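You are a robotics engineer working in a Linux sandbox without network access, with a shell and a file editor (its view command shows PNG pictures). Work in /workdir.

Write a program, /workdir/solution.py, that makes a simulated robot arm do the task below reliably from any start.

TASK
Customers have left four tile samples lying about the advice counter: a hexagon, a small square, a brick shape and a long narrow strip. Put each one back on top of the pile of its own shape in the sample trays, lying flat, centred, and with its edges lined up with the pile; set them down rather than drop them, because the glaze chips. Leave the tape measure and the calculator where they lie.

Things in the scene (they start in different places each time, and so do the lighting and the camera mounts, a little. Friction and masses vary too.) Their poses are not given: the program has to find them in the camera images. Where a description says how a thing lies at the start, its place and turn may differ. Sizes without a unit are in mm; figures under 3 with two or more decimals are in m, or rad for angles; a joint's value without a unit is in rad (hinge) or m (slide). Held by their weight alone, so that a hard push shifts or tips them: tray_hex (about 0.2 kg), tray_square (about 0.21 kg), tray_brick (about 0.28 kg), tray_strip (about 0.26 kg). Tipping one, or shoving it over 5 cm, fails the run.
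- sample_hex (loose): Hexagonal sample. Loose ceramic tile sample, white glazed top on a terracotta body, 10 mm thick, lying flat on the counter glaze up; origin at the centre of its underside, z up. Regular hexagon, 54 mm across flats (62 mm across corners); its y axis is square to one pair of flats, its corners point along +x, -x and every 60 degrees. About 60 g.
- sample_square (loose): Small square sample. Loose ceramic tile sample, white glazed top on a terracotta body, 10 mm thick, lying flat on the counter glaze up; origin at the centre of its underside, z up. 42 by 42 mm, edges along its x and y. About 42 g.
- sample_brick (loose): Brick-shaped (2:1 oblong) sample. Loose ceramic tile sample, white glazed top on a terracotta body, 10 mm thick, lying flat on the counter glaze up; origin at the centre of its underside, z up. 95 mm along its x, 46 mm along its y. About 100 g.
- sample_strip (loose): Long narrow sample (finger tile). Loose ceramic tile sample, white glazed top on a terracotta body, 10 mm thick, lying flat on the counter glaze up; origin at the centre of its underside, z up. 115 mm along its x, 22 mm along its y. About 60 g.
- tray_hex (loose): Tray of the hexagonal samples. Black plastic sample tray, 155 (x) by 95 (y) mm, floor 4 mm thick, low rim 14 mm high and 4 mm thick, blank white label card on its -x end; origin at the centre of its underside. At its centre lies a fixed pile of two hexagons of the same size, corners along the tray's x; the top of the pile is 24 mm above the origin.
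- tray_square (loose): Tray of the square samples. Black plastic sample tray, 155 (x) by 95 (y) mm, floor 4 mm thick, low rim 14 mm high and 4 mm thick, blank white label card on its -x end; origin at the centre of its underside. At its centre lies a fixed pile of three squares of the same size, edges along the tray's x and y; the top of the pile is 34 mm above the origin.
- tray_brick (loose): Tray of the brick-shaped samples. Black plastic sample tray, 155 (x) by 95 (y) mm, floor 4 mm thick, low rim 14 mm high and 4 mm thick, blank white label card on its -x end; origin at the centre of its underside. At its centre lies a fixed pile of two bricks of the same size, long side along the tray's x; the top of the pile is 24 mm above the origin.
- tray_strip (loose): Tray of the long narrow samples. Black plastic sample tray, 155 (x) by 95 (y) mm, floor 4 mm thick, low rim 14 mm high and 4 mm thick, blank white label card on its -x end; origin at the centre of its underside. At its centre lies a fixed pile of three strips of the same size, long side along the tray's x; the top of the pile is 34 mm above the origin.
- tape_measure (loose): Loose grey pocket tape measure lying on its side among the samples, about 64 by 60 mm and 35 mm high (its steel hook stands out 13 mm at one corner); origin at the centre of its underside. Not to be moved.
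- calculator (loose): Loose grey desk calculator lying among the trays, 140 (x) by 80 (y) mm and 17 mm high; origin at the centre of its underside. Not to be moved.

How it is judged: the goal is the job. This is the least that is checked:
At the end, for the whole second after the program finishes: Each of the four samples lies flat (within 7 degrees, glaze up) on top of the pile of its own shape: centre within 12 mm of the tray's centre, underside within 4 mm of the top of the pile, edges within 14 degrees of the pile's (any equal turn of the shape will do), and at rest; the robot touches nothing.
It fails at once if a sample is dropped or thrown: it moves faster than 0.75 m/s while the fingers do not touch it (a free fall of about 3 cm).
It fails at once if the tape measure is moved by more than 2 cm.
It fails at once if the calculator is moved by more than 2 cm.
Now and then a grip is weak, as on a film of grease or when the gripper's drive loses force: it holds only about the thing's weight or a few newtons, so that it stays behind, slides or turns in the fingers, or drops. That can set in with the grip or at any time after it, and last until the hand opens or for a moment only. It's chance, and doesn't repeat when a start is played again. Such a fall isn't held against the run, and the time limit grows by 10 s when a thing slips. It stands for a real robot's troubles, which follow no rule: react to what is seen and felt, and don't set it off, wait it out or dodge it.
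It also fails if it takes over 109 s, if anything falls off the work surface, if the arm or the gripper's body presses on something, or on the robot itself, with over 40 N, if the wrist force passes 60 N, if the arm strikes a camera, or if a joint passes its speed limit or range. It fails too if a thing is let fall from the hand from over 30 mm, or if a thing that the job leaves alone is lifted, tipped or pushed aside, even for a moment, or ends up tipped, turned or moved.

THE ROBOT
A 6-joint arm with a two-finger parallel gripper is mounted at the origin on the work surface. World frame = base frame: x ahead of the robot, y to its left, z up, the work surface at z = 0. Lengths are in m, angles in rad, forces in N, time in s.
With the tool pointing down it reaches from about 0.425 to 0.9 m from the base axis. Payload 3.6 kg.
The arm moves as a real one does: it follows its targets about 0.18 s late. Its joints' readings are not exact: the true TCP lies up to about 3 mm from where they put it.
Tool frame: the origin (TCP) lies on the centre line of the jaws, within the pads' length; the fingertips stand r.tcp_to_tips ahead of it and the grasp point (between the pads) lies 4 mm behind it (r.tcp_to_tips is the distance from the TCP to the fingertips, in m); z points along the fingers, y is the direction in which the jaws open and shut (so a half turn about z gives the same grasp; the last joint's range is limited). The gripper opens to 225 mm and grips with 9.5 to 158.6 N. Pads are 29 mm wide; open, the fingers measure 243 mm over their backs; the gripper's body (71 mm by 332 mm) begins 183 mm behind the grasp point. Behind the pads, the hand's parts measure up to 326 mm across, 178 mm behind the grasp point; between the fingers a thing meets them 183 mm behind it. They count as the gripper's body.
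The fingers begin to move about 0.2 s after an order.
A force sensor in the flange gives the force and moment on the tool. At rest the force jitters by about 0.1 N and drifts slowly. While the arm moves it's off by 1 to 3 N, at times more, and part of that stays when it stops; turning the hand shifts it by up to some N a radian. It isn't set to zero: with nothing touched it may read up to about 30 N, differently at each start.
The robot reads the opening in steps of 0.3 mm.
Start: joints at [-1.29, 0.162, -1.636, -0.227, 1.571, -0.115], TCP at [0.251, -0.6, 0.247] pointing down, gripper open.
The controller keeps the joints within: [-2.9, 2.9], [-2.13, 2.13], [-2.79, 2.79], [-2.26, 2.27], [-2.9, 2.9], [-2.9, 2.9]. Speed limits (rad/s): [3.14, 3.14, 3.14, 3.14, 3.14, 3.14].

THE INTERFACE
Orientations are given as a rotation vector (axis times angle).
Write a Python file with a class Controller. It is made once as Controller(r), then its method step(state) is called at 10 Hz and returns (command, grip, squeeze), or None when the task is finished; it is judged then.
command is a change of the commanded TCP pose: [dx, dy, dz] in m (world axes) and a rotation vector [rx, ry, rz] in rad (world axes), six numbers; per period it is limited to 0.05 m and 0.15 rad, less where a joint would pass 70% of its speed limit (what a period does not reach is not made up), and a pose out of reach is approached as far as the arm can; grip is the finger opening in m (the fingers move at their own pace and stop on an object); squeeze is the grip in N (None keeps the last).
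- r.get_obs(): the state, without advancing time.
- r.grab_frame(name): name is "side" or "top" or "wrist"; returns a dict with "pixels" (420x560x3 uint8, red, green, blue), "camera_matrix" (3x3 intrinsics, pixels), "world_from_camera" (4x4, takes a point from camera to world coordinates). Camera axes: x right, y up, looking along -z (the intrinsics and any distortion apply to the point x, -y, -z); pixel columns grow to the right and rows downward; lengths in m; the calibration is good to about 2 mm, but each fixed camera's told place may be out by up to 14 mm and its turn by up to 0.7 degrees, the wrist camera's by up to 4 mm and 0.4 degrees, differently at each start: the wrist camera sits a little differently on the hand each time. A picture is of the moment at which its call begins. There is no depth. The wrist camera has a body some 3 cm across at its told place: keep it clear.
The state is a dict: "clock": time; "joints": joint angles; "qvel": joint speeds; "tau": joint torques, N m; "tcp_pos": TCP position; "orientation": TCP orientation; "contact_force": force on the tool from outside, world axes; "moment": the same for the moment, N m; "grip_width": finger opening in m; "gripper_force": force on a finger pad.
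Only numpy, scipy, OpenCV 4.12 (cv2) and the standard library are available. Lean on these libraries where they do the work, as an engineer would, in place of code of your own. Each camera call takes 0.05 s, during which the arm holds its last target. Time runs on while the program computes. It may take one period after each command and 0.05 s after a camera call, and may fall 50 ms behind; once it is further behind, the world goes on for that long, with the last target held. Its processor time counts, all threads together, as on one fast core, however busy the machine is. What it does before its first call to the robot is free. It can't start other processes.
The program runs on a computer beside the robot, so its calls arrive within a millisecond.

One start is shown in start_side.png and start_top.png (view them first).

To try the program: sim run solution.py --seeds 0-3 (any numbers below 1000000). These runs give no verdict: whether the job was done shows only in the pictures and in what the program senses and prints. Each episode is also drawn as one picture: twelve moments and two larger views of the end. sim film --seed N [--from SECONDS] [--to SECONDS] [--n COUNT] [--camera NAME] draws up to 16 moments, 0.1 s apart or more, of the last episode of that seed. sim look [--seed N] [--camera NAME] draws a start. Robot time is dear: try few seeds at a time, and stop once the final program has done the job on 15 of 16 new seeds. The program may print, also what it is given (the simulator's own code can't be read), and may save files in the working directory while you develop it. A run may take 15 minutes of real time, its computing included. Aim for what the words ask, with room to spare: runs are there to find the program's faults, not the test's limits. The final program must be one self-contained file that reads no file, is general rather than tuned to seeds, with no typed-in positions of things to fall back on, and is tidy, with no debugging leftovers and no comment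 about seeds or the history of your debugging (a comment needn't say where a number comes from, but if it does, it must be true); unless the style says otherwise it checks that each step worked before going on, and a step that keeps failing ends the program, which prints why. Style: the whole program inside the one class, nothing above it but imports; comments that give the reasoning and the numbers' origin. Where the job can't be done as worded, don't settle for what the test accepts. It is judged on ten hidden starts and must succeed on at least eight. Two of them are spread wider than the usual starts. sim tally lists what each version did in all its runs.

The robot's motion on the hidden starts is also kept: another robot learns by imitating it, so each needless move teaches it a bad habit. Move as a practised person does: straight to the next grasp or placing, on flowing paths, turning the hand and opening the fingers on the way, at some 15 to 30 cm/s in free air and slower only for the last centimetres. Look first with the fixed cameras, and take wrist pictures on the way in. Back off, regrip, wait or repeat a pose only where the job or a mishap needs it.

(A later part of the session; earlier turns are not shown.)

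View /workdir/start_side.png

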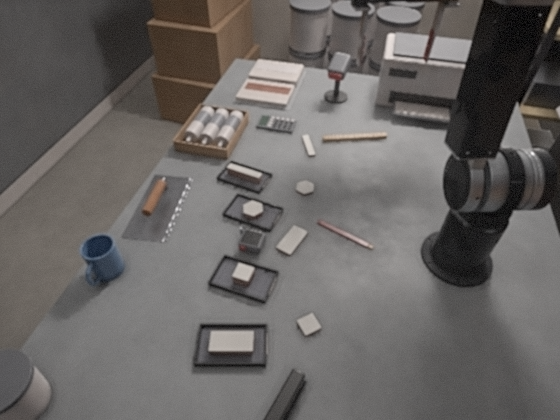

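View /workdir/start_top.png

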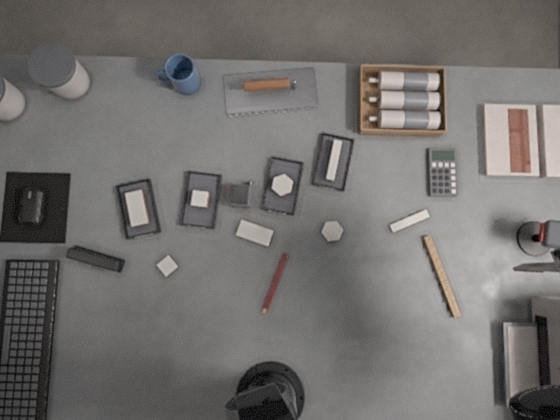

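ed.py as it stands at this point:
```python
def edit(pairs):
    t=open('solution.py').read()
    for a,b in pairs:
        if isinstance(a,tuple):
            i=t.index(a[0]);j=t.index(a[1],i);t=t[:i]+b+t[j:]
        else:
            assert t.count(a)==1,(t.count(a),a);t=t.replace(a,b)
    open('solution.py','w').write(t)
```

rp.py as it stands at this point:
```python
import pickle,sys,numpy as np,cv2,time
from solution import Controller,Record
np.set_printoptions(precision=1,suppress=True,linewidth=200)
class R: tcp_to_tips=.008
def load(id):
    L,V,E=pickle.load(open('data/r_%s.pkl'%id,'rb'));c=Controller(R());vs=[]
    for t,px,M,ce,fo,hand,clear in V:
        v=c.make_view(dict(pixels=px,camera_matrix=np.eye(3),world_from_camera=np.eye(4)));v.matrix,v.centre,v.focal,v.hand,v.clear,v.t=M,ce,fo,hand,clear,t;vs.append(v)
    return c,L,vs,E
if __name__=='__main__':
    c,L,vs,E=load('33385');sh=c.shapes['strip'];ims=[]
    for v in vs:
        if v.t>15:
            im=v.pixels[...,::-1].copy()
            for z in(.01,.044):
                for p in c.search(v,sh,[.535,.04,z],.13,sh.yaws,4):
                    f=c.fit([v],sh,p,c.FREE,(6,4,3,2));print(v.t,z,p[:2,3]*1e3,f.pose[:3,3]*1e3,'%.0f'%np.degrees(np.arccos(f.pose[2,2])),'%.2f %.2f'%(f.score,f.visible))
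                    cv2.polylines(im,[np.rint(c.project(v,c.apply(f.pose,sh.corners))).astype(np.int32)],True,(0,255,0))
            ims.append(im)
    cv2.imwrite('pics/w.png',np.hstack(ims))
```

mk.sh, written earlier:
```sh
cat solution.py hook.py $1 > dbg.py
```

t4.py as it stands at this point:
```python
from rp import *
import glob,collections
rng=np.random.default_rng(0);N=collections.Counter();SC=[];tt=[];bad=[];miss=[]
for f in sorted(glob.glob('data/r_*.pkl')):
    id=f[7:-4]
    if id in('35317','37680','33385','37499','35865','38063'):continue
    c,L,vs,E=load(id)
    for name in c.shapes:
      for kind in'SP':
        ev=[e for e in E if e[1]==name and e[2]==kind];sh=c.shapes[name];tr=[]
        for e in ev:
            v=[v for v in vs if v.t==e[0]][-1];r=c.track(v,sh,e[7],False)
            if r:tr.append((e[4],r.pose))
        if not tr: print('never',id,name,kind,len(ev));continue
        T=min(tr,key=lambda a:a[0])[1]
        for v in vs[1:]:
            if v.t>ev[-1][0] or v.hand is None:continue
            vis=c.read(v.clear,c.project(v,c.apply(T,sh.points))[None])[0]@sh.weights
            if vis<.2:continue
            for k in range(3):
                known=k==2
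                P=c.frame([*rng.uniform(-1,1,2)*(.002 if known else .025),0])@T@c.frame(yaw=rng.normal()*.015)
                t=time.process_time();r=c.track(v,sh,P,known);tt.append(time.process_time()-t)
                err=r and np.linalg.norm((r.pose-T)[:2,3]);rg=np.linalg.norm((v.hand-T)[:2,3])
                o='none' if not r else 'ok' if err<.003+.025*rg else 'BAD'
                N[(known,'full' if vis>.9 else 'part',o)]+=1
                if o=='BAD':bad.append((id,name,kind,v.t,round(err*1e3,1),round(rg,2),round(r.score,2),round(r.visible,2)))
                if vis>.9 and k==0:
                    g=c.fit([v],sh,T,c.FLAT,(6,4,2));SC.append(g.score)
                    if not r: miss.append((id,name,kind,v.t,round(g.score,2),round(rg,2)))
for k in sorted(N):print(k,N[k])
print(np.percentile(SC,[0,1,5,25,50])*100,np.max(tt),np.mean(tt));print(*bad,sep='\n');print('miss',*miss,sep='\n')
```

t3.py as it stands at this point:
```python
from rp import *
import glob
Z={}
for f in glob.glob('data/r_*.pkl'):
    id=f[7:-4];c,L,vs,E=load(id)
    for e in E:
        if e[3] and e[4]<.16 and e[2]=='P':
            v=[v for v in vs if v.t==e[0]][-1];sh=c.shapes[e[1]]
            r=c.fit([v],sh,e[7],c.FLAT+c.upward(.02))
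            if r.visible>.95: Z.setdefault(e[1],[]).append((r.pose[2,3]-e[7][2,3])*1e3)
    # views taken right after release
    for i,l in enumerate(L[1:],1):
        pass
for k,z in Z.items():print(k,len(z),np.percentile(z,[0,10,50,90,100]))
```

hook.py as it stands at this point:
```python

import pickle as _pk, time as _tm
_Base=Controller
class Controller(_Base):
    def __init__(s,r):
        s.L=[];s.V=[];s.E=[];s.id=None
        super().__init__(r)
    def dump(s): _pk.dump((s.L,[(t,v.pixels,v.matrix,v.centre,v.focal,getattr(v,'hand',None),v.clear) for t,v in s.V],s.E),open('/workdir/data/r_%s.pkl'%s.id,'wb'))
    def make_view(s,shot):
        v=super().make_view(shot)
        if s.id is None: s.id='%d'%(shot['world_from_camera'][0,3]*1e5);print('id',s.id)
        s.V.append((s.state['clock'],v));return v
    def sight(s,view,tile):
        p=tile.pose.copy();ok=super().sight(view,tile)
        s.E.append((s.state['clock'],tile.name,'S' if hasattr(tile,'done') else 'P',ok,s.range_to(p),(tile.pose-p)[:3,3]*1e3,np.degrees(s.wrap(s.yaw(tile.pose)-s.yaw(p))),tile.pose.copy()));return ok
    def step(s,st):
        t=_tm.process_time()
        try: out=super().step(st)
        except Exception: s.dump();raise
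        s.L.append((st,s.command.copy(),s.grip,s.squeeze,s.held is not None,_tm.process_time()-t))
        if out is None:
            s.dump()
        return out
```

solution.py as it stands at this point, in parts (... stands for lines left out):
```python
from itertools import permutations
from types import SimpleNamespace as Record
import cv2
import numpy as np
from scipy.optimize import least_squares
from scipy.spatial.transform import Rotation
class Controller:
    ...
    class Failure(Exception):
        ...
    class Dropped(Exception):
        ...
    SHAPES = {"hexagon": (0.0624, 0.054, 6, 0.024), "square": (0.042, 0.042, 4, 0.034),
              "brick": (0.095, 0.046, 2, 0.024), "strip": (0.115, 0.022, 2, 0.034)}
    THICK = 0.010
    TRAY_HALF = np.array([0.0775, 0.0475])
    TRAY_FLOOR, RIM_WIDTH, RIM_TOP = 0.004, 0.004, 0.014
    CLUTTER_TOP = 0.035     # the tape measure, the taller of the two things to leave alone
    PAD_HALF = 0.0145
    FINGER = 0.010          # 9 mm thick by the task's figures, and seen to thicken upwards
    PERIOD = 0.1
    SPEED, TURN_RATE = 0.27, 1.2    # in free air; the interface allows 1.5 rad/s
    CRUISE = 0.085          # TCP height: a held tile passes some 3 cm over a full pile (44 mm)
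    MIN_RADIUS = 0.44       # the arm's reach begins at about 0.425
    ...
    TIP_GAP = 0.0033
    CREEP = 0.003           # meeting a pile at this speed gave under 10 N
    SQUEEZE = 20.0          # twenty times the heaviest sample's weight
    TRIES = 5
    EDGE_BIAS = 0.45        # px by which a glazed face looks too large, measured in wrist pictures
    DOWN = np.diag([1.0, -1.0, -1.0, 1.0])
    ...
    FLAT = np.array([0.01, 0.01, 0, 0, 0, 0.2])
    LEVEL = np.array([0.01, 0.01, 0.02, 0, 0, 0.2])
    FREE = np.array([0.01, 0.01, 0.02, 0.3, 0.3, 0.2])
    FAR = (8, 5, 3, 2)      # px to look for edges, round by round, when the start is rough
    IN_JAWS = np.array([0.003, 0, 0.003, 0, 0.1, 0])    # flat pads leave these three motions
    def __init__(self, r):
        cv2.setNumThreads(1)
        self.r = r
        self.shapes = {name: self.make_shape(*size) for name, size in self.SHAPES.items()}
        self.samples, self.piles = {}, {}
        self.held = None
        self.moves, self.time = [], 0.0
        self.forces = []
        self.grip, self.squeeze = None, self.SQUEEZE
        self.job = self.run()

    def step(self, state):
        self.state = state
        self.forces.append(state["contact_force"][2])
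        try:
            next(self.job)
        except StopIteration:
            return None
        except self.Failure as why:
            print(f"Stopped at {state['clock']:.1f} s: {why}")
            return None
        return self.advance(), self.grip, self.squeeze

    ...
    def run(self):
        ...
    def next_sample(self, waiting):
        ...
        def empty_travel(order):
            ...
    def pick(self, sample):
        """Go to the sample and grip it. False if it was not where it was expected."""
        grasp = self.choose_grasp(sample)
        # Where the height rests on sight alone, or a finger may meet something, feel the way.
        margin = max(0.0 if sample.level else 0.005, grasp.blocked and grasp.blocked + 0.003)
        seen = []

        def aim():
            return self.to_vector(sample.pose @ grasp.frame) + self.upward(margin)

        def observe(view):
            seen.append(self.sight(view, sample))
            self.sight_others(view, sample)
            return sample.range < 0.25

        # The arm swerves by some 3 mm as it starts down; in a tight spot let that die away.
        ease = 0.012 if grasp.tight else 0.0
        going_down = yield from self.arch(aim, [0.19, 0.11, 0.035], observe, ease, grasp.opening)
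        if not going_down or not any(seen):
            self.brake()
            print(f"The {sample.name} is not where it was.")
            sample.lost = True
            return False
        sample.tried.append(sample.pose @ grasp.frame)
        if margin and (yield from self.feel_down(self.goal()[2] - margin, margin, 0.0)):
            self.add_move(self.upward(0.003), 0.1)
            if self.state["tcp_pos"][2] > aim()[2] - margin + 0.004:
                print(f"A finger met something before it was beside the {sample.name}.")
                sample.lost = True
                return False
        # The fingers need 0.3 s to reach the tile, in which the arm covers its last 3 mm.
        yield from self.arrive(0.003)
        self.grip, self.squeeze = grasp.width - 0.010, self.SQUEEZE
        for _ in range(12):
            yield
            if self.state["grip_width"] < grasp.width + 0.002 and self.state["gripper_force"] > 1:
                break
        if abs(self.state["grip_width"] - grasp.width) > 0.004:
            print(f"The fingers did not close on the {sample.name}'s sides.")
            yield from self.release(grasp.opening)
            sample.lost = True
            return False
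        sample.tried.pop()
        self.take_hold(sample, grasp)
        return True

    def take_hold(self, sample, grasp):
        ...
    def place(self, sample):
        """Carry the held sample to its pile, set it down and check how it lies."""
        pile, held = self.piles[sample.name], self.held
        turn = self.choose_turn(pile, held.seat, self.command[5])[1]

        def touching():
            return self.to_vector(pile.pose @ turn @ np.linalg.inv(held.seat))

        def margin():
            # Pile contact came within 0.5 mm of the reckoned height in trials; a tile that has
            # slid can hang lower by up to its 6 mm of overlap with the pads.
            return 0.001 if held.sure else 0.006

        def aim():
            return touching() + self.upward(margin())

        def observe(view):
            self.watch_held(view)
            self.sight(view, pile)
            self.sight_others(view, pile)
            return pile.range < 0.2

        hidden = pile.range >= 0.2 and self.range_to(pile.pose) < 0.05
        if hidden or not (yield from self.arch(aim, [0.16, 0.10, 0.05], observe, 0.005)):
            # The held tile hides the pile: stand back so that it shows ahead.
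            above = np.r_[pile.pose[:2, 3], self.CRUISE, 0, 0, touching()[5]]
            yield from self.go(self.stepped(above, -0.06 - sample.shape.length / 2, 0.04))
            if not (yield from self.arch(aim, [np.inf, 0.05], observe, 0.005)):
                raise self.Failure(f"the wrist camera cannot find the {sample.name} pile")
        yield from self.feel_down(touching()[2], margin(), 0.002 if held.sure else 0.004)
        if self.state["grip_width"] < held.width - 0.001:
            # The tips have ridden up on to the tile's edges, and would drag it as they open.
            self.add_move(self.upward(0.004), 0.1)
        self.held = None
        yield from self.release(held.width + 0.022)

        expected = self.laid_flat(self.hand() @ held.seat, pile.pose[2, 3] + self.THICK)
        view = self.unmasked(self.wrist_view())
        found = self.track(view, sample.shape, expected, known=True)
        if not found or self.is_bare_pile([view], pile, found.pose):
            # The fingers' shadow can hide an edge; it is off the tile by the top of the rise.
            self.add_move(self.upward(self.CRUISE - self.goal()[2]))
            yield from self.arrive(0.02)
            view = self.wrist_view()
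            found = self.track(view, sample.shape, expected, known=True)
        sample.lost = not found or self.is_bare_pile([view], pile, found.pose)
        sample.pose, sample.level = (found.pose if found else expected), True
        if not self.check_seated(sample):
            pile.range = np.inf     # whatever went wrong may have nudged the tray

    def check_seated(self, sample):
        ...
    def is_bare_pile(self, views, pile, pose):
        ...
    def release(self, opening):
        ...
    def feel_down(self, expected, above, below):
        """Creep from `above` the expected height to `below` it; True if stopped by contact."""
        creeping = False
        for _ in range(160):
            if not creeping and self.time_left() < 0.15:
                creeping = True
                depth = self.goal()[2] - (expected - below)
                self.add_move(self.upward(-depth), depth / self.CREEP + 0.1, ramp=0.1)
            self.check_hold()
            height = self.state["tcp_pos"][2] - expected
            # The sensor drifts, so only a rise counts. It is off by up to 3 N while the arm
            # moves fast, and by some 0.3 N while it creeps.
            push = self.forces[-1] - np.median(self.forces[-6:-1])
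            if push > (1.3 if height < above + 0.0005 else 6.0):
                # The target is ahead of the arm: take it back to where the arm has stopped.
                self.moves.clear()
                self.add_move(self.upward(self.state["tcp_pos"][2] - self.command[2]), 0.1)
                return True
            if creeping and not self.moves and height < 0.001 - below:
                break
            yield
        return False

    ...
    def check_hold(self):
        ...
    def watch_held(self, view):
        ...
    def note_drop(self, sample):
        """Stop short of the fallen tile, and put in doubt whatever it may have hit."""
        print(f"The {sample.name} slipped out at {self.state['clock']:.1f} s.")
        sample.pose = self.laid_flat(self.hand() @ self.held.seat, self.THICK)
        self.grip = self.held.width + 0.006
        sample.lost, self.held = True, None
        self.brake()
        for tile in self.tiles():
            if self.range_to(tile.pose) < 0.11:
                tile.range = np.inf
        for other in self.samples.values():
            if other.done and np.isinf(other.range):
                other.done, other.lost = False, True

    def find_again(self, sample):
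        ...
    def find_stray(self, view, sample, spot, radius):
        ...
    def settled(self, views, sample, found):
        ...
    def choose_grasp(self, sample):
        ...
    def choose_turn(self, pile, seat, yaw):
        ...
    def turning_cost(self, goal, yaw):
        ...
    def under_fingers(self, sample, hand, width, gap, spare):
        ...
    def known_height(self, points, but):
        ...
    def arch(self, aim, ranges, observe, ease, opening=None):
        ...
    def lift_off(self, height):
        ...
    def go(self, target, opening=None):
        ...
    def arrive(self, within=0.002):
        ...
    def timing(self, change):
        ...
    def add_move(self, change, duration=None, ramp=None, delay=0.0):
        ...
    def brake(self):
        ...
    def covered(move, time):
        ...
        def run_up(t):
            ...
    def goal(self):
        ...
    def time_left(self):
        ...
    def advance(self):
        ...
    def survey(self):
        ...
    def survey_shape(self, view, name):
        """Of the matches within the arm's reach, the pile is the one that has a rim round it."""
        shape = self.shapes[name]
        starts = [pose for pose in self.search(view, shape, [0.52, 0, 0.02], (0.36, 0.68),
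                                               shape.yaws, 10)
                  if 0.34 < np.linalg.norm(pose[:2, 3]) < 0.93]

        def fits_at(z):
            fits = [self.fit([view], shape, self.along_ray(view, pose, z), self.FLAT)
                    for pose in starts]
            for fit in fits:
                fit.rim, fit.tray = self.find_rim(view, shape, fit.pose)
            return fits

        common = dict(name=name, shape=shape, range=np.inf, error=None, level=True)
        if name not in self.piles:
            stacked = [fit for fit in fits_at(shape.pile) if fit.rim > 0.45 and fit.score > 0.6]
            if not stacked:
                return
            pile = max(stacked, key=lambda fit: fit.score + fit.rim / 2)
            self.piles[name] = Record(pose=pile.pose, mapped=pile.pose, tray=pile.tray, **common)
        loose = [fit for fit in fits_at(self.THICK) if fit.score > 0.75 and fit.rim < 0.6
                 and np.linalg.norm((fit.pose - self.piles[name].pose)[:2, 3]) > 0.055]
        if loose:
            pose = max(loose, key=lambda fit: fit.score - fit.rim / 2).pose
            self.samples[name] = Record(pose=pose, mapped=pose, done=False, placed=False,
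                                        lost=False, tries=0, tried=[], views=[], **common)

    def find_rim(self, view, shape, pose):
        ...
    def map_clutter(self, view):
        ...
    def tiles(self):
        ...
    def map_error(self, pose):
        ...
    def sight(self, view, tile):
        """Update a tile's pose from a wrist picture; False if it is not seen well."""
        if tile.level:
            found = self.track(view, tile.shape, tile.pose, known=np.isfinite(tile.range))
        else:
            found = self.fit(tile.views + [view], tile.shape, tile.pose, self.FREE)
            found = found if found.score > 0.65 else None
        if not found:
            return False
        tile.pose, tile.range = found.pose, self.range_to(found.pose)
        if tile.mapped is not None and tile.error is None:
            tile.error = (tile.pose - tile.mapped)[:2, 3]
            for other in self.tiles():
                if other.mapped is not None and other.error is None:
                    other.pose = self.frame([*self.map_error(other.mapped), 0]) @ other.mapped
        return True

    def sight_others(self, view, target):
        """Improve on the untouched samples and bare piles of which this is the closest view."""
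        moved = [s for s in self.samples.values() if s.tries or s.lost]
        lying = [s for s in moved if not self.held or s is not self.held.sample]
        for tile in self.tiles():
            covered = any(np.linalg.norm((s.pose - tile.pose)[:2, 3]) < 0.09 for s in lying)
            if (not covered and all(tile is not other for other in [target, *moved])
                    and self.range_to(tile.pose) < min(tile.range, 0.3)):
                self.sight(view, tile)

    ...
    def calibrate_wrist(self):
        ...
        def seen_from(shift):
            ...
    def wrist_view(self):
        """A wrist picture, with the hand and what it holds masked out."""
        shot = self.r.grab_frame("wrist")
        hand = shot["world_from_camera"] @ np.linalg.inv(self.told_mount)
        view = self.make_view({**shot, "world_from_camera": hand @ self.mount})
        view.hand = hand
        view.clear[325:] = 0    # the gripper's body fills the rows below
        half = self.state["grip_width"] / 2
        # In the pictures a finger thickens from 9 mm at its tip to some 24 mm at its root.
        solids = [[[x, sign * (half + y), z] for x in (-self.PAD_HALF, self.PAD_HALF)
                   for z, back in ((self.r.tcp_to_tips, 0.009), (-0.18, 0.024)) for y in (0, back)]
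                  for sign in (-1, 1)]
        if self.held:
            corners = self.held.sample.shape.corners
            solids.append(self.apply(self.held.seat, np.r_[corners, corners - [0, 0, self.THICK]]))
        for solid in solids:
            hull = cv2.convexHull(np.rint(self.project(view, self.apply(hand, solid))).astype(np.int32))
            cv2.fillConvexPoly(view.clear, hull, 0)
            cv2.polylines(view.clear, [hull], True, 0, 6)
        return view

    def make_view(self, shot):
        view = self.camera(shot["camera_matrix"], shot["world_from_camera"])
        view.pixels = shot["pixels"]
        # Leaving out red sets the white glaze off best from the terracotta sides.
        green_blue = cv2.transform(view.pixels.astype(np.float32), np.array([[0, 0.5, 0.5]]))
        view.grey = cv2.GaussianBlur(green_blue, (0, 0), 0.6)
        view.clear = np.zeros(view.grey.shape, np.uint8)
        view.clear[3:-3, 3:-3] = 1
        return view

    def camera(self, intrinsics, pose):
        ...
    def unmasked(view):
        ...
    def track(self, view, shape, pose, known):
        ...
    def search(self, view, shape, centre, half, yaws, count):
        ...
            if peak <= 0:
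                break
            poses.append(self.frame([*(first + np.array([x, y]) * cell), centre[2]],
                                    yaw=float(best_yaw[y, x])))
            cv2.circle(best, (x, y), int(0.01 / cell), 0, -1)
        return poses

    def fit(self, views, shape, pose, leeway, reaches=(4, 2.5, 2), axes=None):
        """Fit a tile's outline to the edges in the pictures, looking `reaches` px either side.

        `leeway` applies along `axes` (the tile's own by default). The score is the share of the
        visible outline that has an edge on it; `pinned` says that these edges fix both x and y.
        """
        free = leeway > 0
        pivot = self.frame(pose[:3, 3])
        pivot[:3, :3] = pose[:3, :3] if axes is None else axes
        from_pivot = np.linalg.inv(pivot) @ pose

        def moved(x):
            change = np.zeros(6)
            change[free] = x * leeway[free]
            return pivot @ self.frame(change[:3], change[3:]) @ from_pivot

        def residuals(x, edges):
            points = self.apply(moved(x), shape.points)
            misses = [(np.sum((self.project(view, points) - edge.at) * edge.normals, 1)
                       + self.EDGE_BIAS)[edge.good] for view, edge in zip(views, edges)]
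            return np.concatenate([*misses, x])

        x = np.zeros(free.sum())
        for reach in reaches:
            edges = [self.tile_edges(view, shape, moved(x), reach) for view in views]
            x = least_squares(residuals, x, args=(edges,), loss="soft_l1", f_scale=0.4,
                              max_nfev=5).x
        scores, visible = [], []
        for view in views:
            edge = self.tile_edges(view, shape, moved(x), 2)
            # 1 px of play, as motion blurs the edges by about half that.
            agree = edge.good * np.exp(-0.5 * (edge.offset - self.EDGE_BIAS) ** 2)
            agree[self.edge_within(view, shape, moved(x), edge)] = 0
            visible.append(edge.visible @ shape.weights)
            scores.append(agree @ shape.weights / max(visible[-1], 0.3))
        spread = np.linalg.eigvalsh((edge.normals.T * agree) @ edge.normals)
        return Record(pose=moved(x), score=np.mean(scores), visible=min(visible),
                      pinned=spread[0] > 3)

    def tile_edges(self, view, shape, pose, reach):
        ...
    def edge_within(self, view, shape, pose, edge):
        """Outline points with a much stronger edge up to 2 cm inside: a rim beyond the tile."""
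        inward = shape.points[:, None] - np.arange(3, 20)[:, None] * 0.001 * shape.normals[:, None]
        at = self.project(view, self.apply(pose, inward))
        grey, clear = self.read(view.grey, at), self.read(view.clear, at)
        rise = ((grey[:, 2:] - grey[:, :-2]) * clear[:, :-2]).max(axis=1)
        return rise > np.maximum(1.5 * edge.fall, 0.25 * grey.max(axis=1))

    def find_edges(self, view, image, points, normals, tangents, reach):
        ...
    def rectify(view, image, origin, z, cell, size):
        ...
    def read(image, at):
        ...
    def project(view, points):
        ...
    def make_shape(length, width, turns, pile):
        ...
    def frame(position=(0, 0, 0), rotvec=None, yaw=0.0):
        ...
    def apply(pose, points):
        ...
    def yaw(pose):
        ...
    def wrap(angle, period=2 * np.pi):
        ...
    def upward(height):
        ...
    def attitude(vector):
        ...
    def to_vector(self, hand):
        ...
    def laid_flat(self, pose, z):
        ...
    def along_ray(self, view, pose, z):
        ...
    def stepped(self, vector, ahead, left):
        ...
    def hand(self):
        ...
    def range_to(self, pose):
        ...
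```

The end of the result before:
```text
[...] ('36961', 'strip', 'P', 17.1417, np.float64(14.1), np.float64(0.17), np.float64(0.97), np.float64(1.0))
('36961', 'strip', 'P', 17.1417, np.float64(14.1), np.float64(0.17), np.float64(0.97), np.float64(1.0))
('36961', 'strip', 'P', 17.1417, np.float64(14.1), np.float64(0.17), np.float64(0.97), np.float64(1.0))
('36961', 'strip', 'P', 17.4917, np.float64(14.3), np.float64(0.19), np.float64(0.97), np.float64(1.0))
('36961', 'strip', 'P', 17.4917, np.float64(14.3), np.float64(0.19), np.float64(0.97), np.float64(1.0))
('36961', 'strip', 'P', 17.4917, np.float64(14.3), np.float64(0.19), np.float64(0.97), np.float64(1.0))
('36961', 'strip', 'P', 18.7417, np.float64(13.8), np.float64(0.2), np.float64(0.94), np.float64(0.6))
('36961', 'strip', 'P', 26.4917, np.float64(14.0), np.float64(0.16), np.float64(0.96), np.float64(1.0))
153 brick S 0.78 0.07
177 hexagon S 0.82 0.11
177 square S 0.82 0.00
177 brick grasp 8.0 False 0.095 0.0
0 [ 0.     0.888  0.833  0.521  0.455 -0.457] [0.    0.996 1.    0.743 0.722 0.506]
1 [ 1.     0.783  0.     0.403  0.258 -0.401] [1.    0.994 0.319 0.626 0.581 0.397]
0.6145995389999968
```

```bash
cd /workdir; python3 - <<'E'
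t=open('t4.py').read()
t=t.replace("tr.append((e[4],r.pose))","tr.append((e[4]+(r.visible<.95)+(r.score<.9)*.5,r.pose))").replace("'38063')","'38063','35162')")
t=t.replace("if o=='BAD':bad","if o=='BAD' and (id,name,kind)!=('37481','brick','S'):pics.append((c,v,sh,r));bad").replace("bad=[];","bad=[];pics=[];")
t+='''
ims=[];seen=set()
for c,v,sh,f in pics:
    if id_(v) in seen:continue
    seen.add(id_(v))
    im=v.pixels[...,::-1].copy();cv2.drawContours(im,cv2.findContours(v.clear,cv2.RETR_LIST,1)[0],-1,(255,255,0))
    ed=c.tile_edges(v,sh,f.pose,2);w=c.edge_within(v,sh,f.pose,ed)
    u=np.clip(ed.at.mean(0).astype(int),100,[460,320]);im=cv2.resize(im[u[1]-100:u[1]+100,u[0]-100:u[0]+100],None,fx=3,fy=3)
    for p,g,x in zip(ed.at,ed.good,w):cv2.circle(im,tuple(np.rint((p-u+100)*3+1).astype(int)),2,(255,0,0) if x else (0,255,0) if g else(0,0,255))
    cv2.putText(im,'s%.2f v%.2f'%(f.score,f.visible),(2,590),0,.7,(0,255,255),2);ims.append(im)
if ims: cv2.imwrite('pics/w.png',np.hstack(ims[:4]))
'''
open('t4.py','w').write("id_=id\n"+t)
E
python3 t4.py
```

View /workdir/pics/w.png

View /workdir/pics/z2.png

```text
(False, 'full', 'BAD') 2
(False, 'full', 'none') 19
(False, 'full', 'ok') 823
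(False, 'part', 'BAD') 16
(False, 'part', 'none') 531
(False, 'part', 'ok') 395
(True, 'full', 'BAD') 1
(True, 'full', 'none') 7
(True, 'full', 'ok') 414
(True, 'part', 'BAD') 5
(True, 'part', 'none') 131
(True, 'part', 'ok') 335
[57.2 70.2 81.6 95.3 97.5] 0.01823519000000573 0.011980942206420318
('36961', 'strip', 'P', 13.6917, np.float64(13.5), np.float64(0.04), np.float64(0.89), np.float64(0.61))
('36961', 'strip', 'P', 13.6917, np.float64(13.4), np.float64(0.04), np.float64(0.89), np.float64(0.61))
('37241', 'hexagon', 'P', 3.0833, np.float64(11.0), np.float64(0.26), np.float64(0.79), np.float64(1.0))
('37241', 'hexagon', 'P', 3.0833, np.float64(11.0), np.float64(0.26), np.float64(0.78), np.float64(1.0))
('37241', 'hexagon', 'P', 3.0833, np.float64(11.1), np.float64(0.26), np.float64(0.79), np.float64(1.0))
('37241', 'brick', 'P', 8.5833, np.float64(4.1), np.float64(0.03), np.float64(0.98), np.float64(0.57))
('37241', 'strip', 'S', 15.3333, np.float64(5.1), np.float64(0.03), np.float64(0.92), np.float64(0.88))
('37241', 'strip', 'S', 15.3333, np.float64(5.1), np.float64(0.03), np.float64(0.92), np.float64(0.88))
('37241', 'strip', 'P', 23.95, np.float64(4.3), np.float64(0.04), np.float64(0.91), np.float64(0.7))
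('37241', 'strip', 'P', 23.95, np.float64(4.3), np.float64(0.04), np.float64(0.92), np.float64(0.7))
('37241', 'strip', 'P', 23.95, np.float64(4.3), np.float64(0.04), np.float64(0.91), np.float64(0.7))
('38281', 'hexagon', 'S', 22.8333, np.float64(8.3), np.float64(0.02), np.float64(0.95), np.float64(0.94))
('38281', 'hexagon', 'S', 22.8333, np.float64(8.3), np.float64(0.02), np.float64(0.96), np.float64(0.94))
('38281', 'hexagon', 'S', 22.8333, np.float64(8.3), np.float64(0.02), np.float64(0.95), np.float64(0.94))
('38281', 'square', 'S', 16.4333, np.float64(7.3), np.float64(0.09), np.float64(0.94), np.float64(0.69))
('38281', 'square', 'S', 16.4333, np.float64(7.3), np.float64(0.09), np.float64(0.93), np.float64(0.69))
('38281', 'square', 'S', 16.4333, np.float64(6.6), np.float64(0.09), np.float64(0.9), np.float64(0.66))
('38281', 'square', 'S', 16.7833, np.float64(6.8), np.float64(0.02), np.float64(0.96), np.float64(0.72))
('38281', 'square', 'S', 16.7833, np.float64(6.8), np.float64(0.02), np.float64(0.96), np.float64(0.72))
miss
('37241', 'hexagon', 'P', 31.2, np.float64(0.75), np.float64(0.09))
('37241', 'square', 'P', 6.3833, np.float64(0.78), np.float64(0.2))
('37241', 'square', 'P', 15.3333, np.float64(0.66), np.float64(0.16))
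('37241', 'square', 'P', 15.6833, np.float64(0.57), np.float64(0.08))
('37241', 'brick', 'P', 5.9833, np.float64(0.66), np.float64(0.16))
('37241', 'brick', 'P', 6.2333, np.float64(0.73), np.float64(0.1))
('37241', 'strip', 'P', 8.5833, np.float64(0.73), np.float64(0.18))
('37241', 'strip', 'P', 23.45, np.float64(0.61), np.float64(0.14))
('37241', 'strip', 'P', 23.7, np.float64(0.78), np.float64(0.09))
('38281', 'hexagon', 'P', 1.8833, np.float64(0.73), np.float64(0.24))
```

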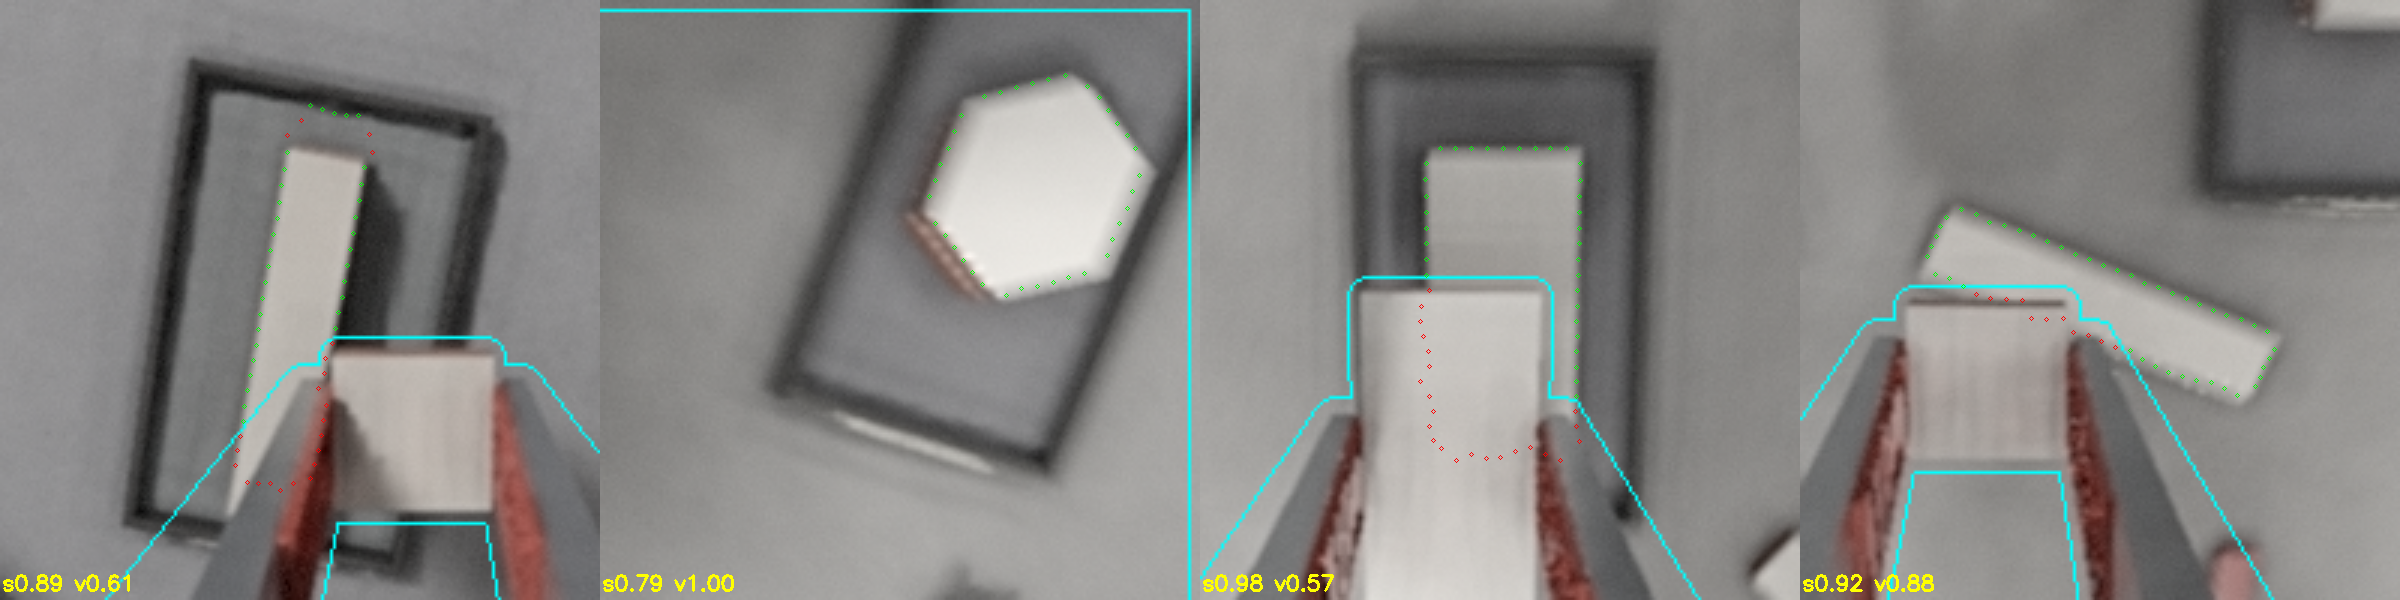

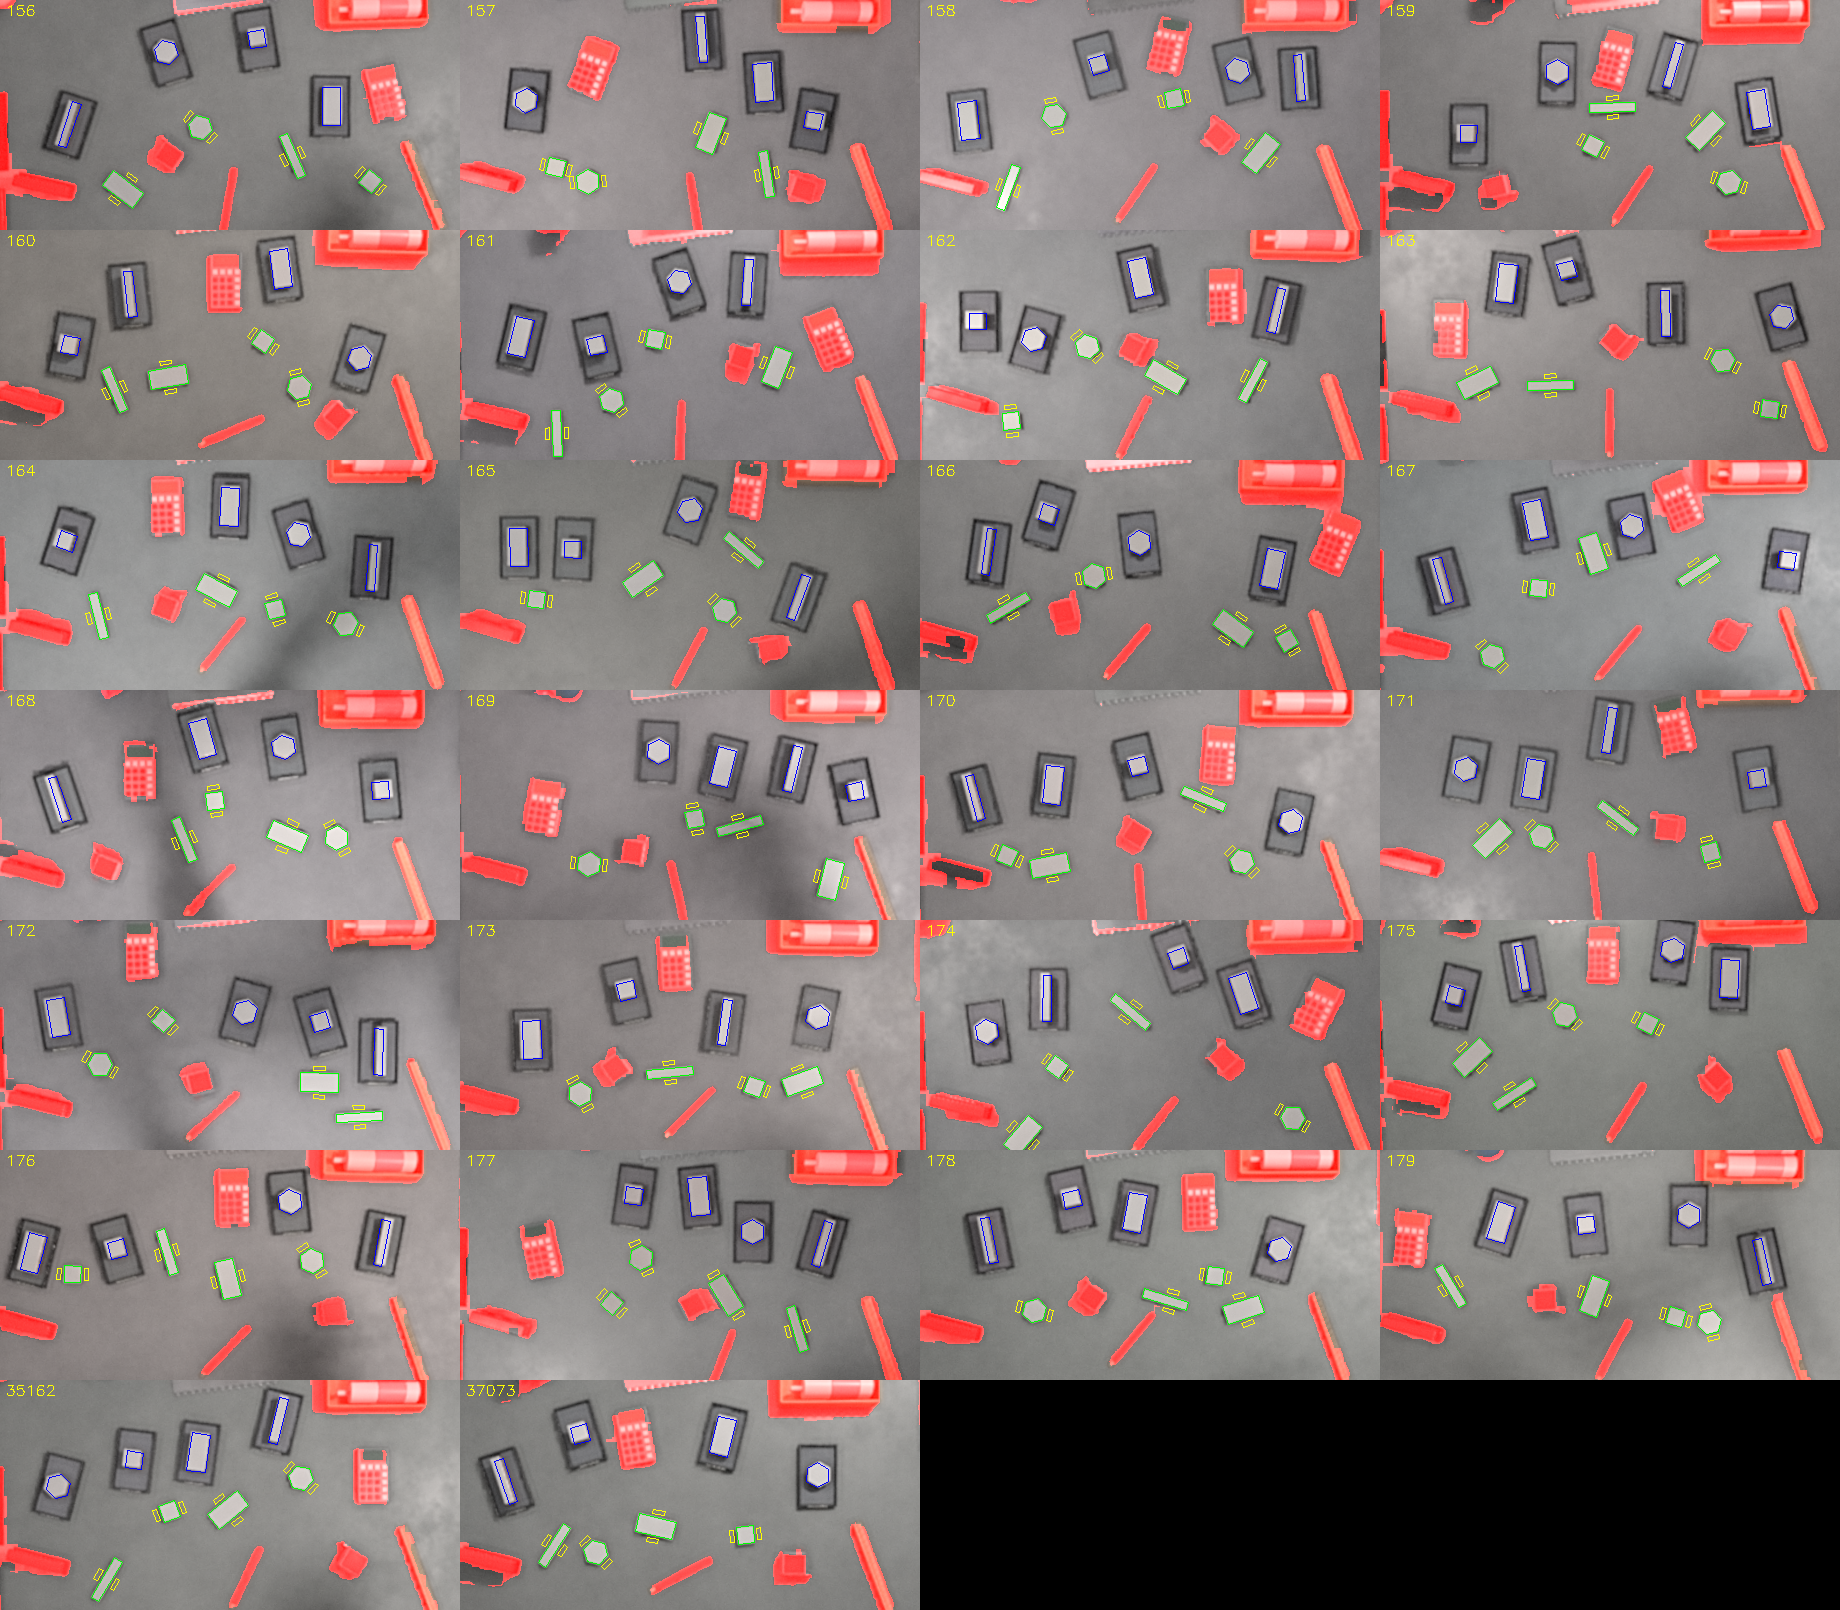

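```bash
cd /workdir; python3 - <<'E'
from ed import edit
edit([("return rise > np.maximum(1.5 * edge.fall, 0.25 * grey.max(axis=1))","return rise > np.maximum(0.6 * edge.fall, 0.22 * grey.max(axis=1))"),
("Outline points with a much stronger edge up to 2 cm inside: a rim beyond the tile.","Outline points with another sharp edge up to 2 cm inside: a rim beyond the tile.")])
E
cat > t7.py <<'E'
from rp import *
import glob
for f in sorted(glob.glob('data/r_*.pkl')):
    id=f[7:-4]
    if id in('35317','37680','33385','37499','35865','38063','37481'):continue
    c,L,vs,E=load(id);t=np.array([l[0]['clock'] for l in L]);rows=[];keys=[]
    J=np.array([l[0]['joints'] for l in L]);Q=np.array([l[0]['qvel'] for l in L]);P=np.array([l[0]['tcp_pos'] for l in L])
    Y=np.unwrap([c.yaw(c.frame(l[0]['tcp_pos'],l[0]['orientation'])@c.DOWN) for l in L])
    for name in c.shapes:
      for kind in'SP':
        ev=[e for e in E if e[1]==name and e[2]==kind and e[3]];sh=c.shapes[name]
        if not ev:continue
        keys.append((name,kind))
        for v in vs[1:]:
            if v.t>ev[-1][0] or v.hand is None:continue
            r=c.fit([v],sh,ev[-1][7],c.FLAT,(10,6,4,3))
            if r.visible<.9 or r.score<.55:continue
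            i=np.argmin(abs(t-v.t));dt=t[i]-t[i-1];vel=(P[i]-P[i-1])[:2]/dt;w=(Y[i]-Y[i-1])/dt
            d=(r.pose-v.hand)[:2,3];perp=np.array([-d[1],d[0]]);R=v.hand[:2,:2];u=vel+w*perp
            for a in(0,1):
                x=np.zeros(21);x[0]=u[a];x[1]=perp[a];x[2:4]=R[a];x[4]=d[a];x[5+2*(len(keys)-1)+a]=1;rows.append((x,r.pose[a,3]))
    A=np.array([r[0] for r in rows]);b=np.array([r[1] for r in rows]);s=np.linalg.lstsq(A,b,rcond=None)[0]
    print(id,len(b)//2,'lag ms %.1f roll mrad %.1f e mm'%(s[0]*1e3,s[1]*1e3),s[2:4]*1e3,'scale %.1f'%(s[4]*1e3),'res %.2f'%((A@s-b).std()*1e3),'mean grey %.0f'%vs[1].grey.mean())
E
python3 t7.py
```

```text
33906 19 lag ms -0.2 roll mrad 13.9 e mm [-0.4 -1.1] scale -5.1 res 0.08 mean grey 115
34176 39 lag ms 0.4 roll mrad 15.0 e mm [ 0.5 -0.8] scale -3.2 res 0.12 mean grey 113
34236 20 lag ms -0.2 roll mrad 13.2 e mm [0.8 0.2] scale -4.7 res 0.07 mean grey 110
34841 26 lag ms 0.4 roll mrad 14.2 e mm [ 0.1 -1.2] scale -3.7 res 0.15 mean grey 123
35162 35 lag ms 9.6 roll mrad 11.7 e mm [ 0.6 -0.5] scale -3.4 res 0.31 mean grey 124
35738 32 lag ms 0.4 roll mrad 12.0 e mm [0.7 0.3] scale -7.7 res 0.11 mean grey 120
35751 33 lag ms 3.7 roll mrad 8.3 e mm [0.8 0.6] scale -4.5 res 0.17 mean grey 120
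36147 18 lag ms -0.2 roll mrad 13.8 e mm [ 0.5 -0. ] scale -0.5 res 0.12 mean grey 112
36480 32 lag ms 0.0 roll mrad 8.6 e mm [-0.   1.1] scale -5.2 res 0.18 mean grey 125
36646 28 lag ms 0.3 roll mrad 13.5 e mm [ 0.4 -1. ] scale -4.8 res 0.15 mean grey 113
36961 17 lag ms 0.5 roll mrad 11.0 e mm [-0.7 -0.2] scale -4.2 res 0.11 mean grey 110
37073 34 lag ms -0.0 roll mrad 10.7 e mm [0.7 0.9] scale -2.9 res 0.20 mean grey 115
37241 42 lag ms 12.8 roll mrad 7.3 e mm [ 0.7 -0.5] scale -4.8 res 0.48 mean grey 114
37580 36 lag ms 0.2 roll mrad 11.9 e mm [-0.2 -0.7] scale -4.5 res 0.16 mean grey 116
38281 27 lag ms 8.2 roll mrad 19.3 e mm [ 0.  -0.5] scale -0.5 res 0.57 mean grey 124
```

```bash
cd /workdir; python3 - <<'E'
from ed import edit
edit([
("""        self.forces = []
""","""        self.history = []
        self.pairs, self.lag, self.twist = [], 0.003, 0.0
"""),
("""        self.forces.append(state["contact_force"][2])
""","""        self.history = [*self.history[-5:], state]
"""),
("""            push = self.forces[-1] - np.median(self.forces[-6:-1])
""","""            *before, now = (state["contact_force"][2] for state in self.history)
            push = now - np.median(before)
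"""),
("""        tile.pose, tile.range = found.pose, self.range_to(found.pose)
""","""        tile.pose = self.corrected(view, tile, found.pose) if tile.level else found.pose
        tile.range = self.range_to(tile.pose)
"""),
("""    def sight_others(self""",'''    def corrected(self, view, tile, pose):
        """A sighted pose without two errors that are learnt from seeing the same tiles again.

        A blurred picture lags (by 0 to 13 ms in trials), which shifts things along the camera's
        path; and the hand is twisted against its reading (by 7 to 19 mrad), which shifts them
        round it. Each is worth up to 3 mm on the way in.
        """
        x, y = (pose - view.hand)[:2, 3]
        around = np.array([-y, x])
        causes = np.c_[view.velocity + view.spin * around, around]
        if tile.last and np.linalg.norm(pose[:2, 3] - tile.last.at) < 0.008:
            self.pairs.append(np.c_[causes - tile.last.causes, pose[:2, 3] - tile.last.at])
            # Sightings are good to about 0.5 mm; the two last rows hold what was known before.
            rows = np.vstack([*self.pairs, [0.07, 0, 0.07 * 0.003], [0, 0.03, 0]])
            self.lag, self.twist = np.linalg.lstsq(rows[:, :2], rows[:, 2])[0]
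        tile.last = Record(at=pose[:2, 3], causes=causes)
        return self.frame([*(pose[:2, 3] - causes @ [self.lag, self.twist]), pose[2, 3]],
                          yaw=self.yaw(pose) - self.lag * view.spin)

    def sight_others(self'''),
("range=np.inf, error=None, level=True)","range=np.inf, error=None, last=None, level=True)"),
("""                tile.range = np.inf
        for other""","""                tile.range, tile.last = np.inf, None
        for other"""),
("""            pile.range = np.inf     # whatever""","""            pile.range, pile.last = np.inf, None    # whatever"""),
("""        sample.tried.pop()
""","""        sample.tried.pop()
        sample.last = None
"""),
("""        view.hand = hand
""","""        view.hand = hand
        then, now = self.history[-2:]
        took = now["clock"] - then["clock"]
        turned = Rotation.from_rotvec(now["orientation"]) * Rotation.from_rotvec(then["orientation"]).inv()
        view.velocity = (now["tcp_pos"] - then["tcp_pos"])[:2] / took
        view.spin = turned.as_rotvec()[2] / took
        # A pixel is about 1 mm here, and edges stray by about half of the blur's lag.
        view.play += 500 * max(self.lag, 0) * (np.linalg.norm(view.velocity) + 0.1 * abs(view.spin))
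"""),
("""        view.clear[3:-3, 3:-3] = 1
""","""        view.clear[3:-3, 3:-3] = 1
        view.play = 0.85    # px by which a true edge may miss the fitted outline
"""),
("""            # 1 px of play, as motion blurs the edges by about half that.
            agree = edge.good * np.exp(-0.5 * (edge.offset - self.EDGE_BIAS) ** 2)
""","""            agree = edge.good * np.exp(-0.5 * ((edge.offset - self.EDGE_BIAS) / view.play) ** 2)
"""),
("np.arange(3, 20)[:, None]","np.arange(4, 20)[:, None]"),
("reaches=(4, 2.5, 2), axes","reaches=(5, 3, 2), axes"),
])
t=open('hook.py').read()
t=t.replace("            s.dump()\n        return out","            s.dump();print('lag %.1f twist %.1f pairs %d'%(s.lag*1e3,s.twist*1e3,len(s.pairs)))\n        return out")
open('hook.py','w').write(t)
E
python3 t4.py | head -32; sh mk.sh; sim run dbg.py --seeds 26,28-30,31,32
```

```text
(False, 'full', 'BAD') 1
(False, 'full', 'none') 43
(False, 'full', 'ok') 800
(False, 'part', 'BAD') 13
(False, 'part', 'none') 541
(False, 'part', 'ok') 388
(True, 'full', 'none') 18
(True, 'full', 'ok') 404
(True, 'part', 'BAD') 6
(True, 'part', 'none') 139
(True, 'part', 'ok') 326
[47.7 64.2 75.7 93.8 96.6] 0.025878720000000133 0.015209442801791663
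('37241', 'square', 'P', 5.9833, np.float64(7.1), np.float64(0.15), np.float64(0.82), np.float64(1.0))
('37241', 'brick', 'P', 8.5833, np.float64(4.2), np.float64(0.03), np.float64(0.98), np.float64(0.57))
('37241', 'strip', 'S', 15.3333, np.float64(5.2), np.float64(0.03), np.float64(0.89), np.float64(0.88))
('37241', 'strip', 'S', 15.3333, np.float64(5.1), np.float64(0.03), np.float64(0.89), np.float64(0.88))
('37241', 'strip', 'P', 23.95, np.float64(4.3), np.float64(0.04), np.float64(0.9), np.float64(0.7))
('37241', 'strip', 'P', 23.95, np.float64(4.3), np.float64(0.04), np.float64(0.88), np.float64(0.7))
('38281', 'hexagon', 'S', 22.8333, np.float64(9.4), np.float64(0.02), np.float64(0.94), np.float64(0.94))
('38281', 'hexagon', 'S', 22.8333, np.float64(9.3), np.float64(0.02), np.float64(0.94), np.float64(0.94))
('38281', 'hexagon', 'S', 22.8333, np.float64(9.4), np.float64(0.02), np.float64(0.94), np.float64(0.97))
('38281', 'square', 'S', 16.4333, np.float64(7.3), np.float64(0.1), np.float64(0.92), np.float64(0.69))
('38281', 'square', 'S', 16.4333, np.float64(7.3), np.float64(0.1), np.float64(0.92), np.float64(0.69))
('38281', 'square', 'S', 16.4333, np.float64(6.9), np.float64(0.1), np.float64(0.9), np.float64(0.66))
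('38281', 'square', 'S', 16.7833, np.float64(6.8), np.float64(0.02), np.float64(0.95), np.float64(0.72))
('38281', 'square', 'S', 16.7833, np.float64(6.8), np.float64(0.02), np.float64(0.95), np.float64(0.72))
('38281', 'square', 'S', 16.7833, np.float64(6.8), np.float64(0.02), np.float64(0.95), np.float64(0.72))
miss
('37241', 'hexagon', 'P', 3.0833, np.float64(0.73), np.float64(0.26))
('37241', 'hexagon', 'P', 31.2, np.float64(0.67), np.float64(0.09))
('37241', 'square', 'S', 11.9833, np.float64(0.76), np.float64(0.06))
('37241', 'square', 'P', 6.2333, np.float64(0.72), np.float64(0.18))
seed 26: ran (32.4 s, 0.6 s of it while the program computed)
  peaks (forces smoothed over 0.04 s; joint_speed as a share of its limit): {'wrist_N': 5.37, 'joint_speed': 0.42}
  printed:
    id 37241
    The brick lies on its pile, 0.8 mm off centre and 0.2 degrees askew.
    The square lies on its pile, 0.7 mm off centre and 0.6 degrees askew.
    The strip lies on its pile, 0.7 mm off centre and 0.3 degrees askew.
    The hexagon lies on its pile, 0.5 mm off centre and 0.0 degrees askew.
    All four samples are on their piles after 31.1 s.
    lag 10.1 twist 8.9 pairs 22
seed 28: ran (33.09 s, 0.64 s of it while the program computed)
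  peaks (forces smoothed over 0.04 s; joint_speed as a share of its limit): {'wrist_N': 5.59, 'joint_speed': 0.34}
  printed:
    id 37073
    The square lies on its pile, 0.9 mm off centre and 0.5 degrees askew.
    The strip lies on its pile, 0.6 mm off centre and 0.1 degrees askew.
    The hexagon lies on its pile, 0.4 mm off centre and 0.2 degrees askew.
    The brick lies on its pile, 0.9 mm off centre and 0.2 degrees askew.
    All four samples are on their piles after 31.8 s.
    lag -0.2 twist 9.6 pairs 26
seed 29: ran (31.74 s, 0.69 s of it while the program computed)
  peaks (forces smoothed over 0.04 s; joint_speed as a share of its limit): {'wrist_N': 5.49, 'joint_speed': 0.43}
  printed:
    id 38281
    The brick lies on its pile, 0.8 mm off centre and 0.1 degrees askew.
    The strip lies on its pile, 0.3 mm off centre and 0.3 degrees askew.
    The square lies on its pile, 0.1 mm off centre and 0.2 degrees askew.
    The hexagon lies on its pile, 0.4 mm off centre and 0.6 degrees askew.
    All four samples are on their piles after 30.4 s.
    lag 8.6 twist 15.3 pairs 24
seed 30: ran (31.27 s, 0.72 s of it while the program computed)
  peaks (forces smoothed over 0.04 s; joint_speed as a share of its limit): {'wrist_N': 5.69, 'joint_speed': 0.29}
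  printed:
    id 35162
    The hexagon lies on its pile, 0.5 mm off centre and 0.5 degrees askew.
    The strip lies on its pile, 0.2 mm off centre and 0.1 degrees askew.
    The brick lies on its pile, 0.6 mm off centre and 0.1 degrees askew.
    The square lies on its pile, 0.3 mm off centre and 0.5 degrees askew.
    All four samples are on their piles after 30.0 s.
    lag 11.8 twist 13.6 pairs 18
seed 31: ran (31.16 s, 0.71 s of it while the program computed)
  peaks (forces smoothed over 0.04 s; joint_speed as a share of its limit): {'wrist_N': 5.37, 'joint_speed': 0.4}
  printed:
    id 35857
    The hexagon lies on its pile, 0.2 mm off centre and 0.3 degrees askew.
    The square lies on its pile, 1.2 mm off centre and 0.1 degrees askew.
    The brick lies on its pile, 0.4 mm off centre and 0.1 degrees askew.
    The strip lies on its pile, 0.4 mm off centre and 0.3 degrees askew.
    All four samples are on their piles after 29.9 s.
    lag -1.1 twist 9.1 pairs 19
seed 32: ran (30.21 s, 0.61 s of it while the program computed)
  peaks (forces smoothed over 0.04 s; joint_speed as a share of its limit): {'wrist_N': 5.55, 'joint_speed': 0.32}
  printed:
    id 36938
    The strip lies on its pile, 0.5 mm off centre and 0.0 degrees askew.
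    The hexagon lies on its pile, 0.6 mm off centre and 0.1 degrees askew.
    The brick lies on its pile, 0.4 mm off centre and 0.1 degrees askew.
    The square lies on its pile, 1.0 mm off centre and 1.0 degrees askew.
    All four samples are on their piles after 28.9 s.
    lag 8.1 twist 6.5 pairs 24
seed 26 drawn, picture: /workdir/pics/film_52_26.png
seed 28 drawn, picture: /workdir/pics/film_52_28.png
seed 29 drawn, picture: /workdir/pics/film_52_29.png
seed 30 drawn, picture: /workdir/pics/film_52_30.png
seed 31 drawn, picture: /workdir/pics/film_52_31.png
seed 32 drawn, picture: /workdir/pics/film_52_32.png
6 run
```

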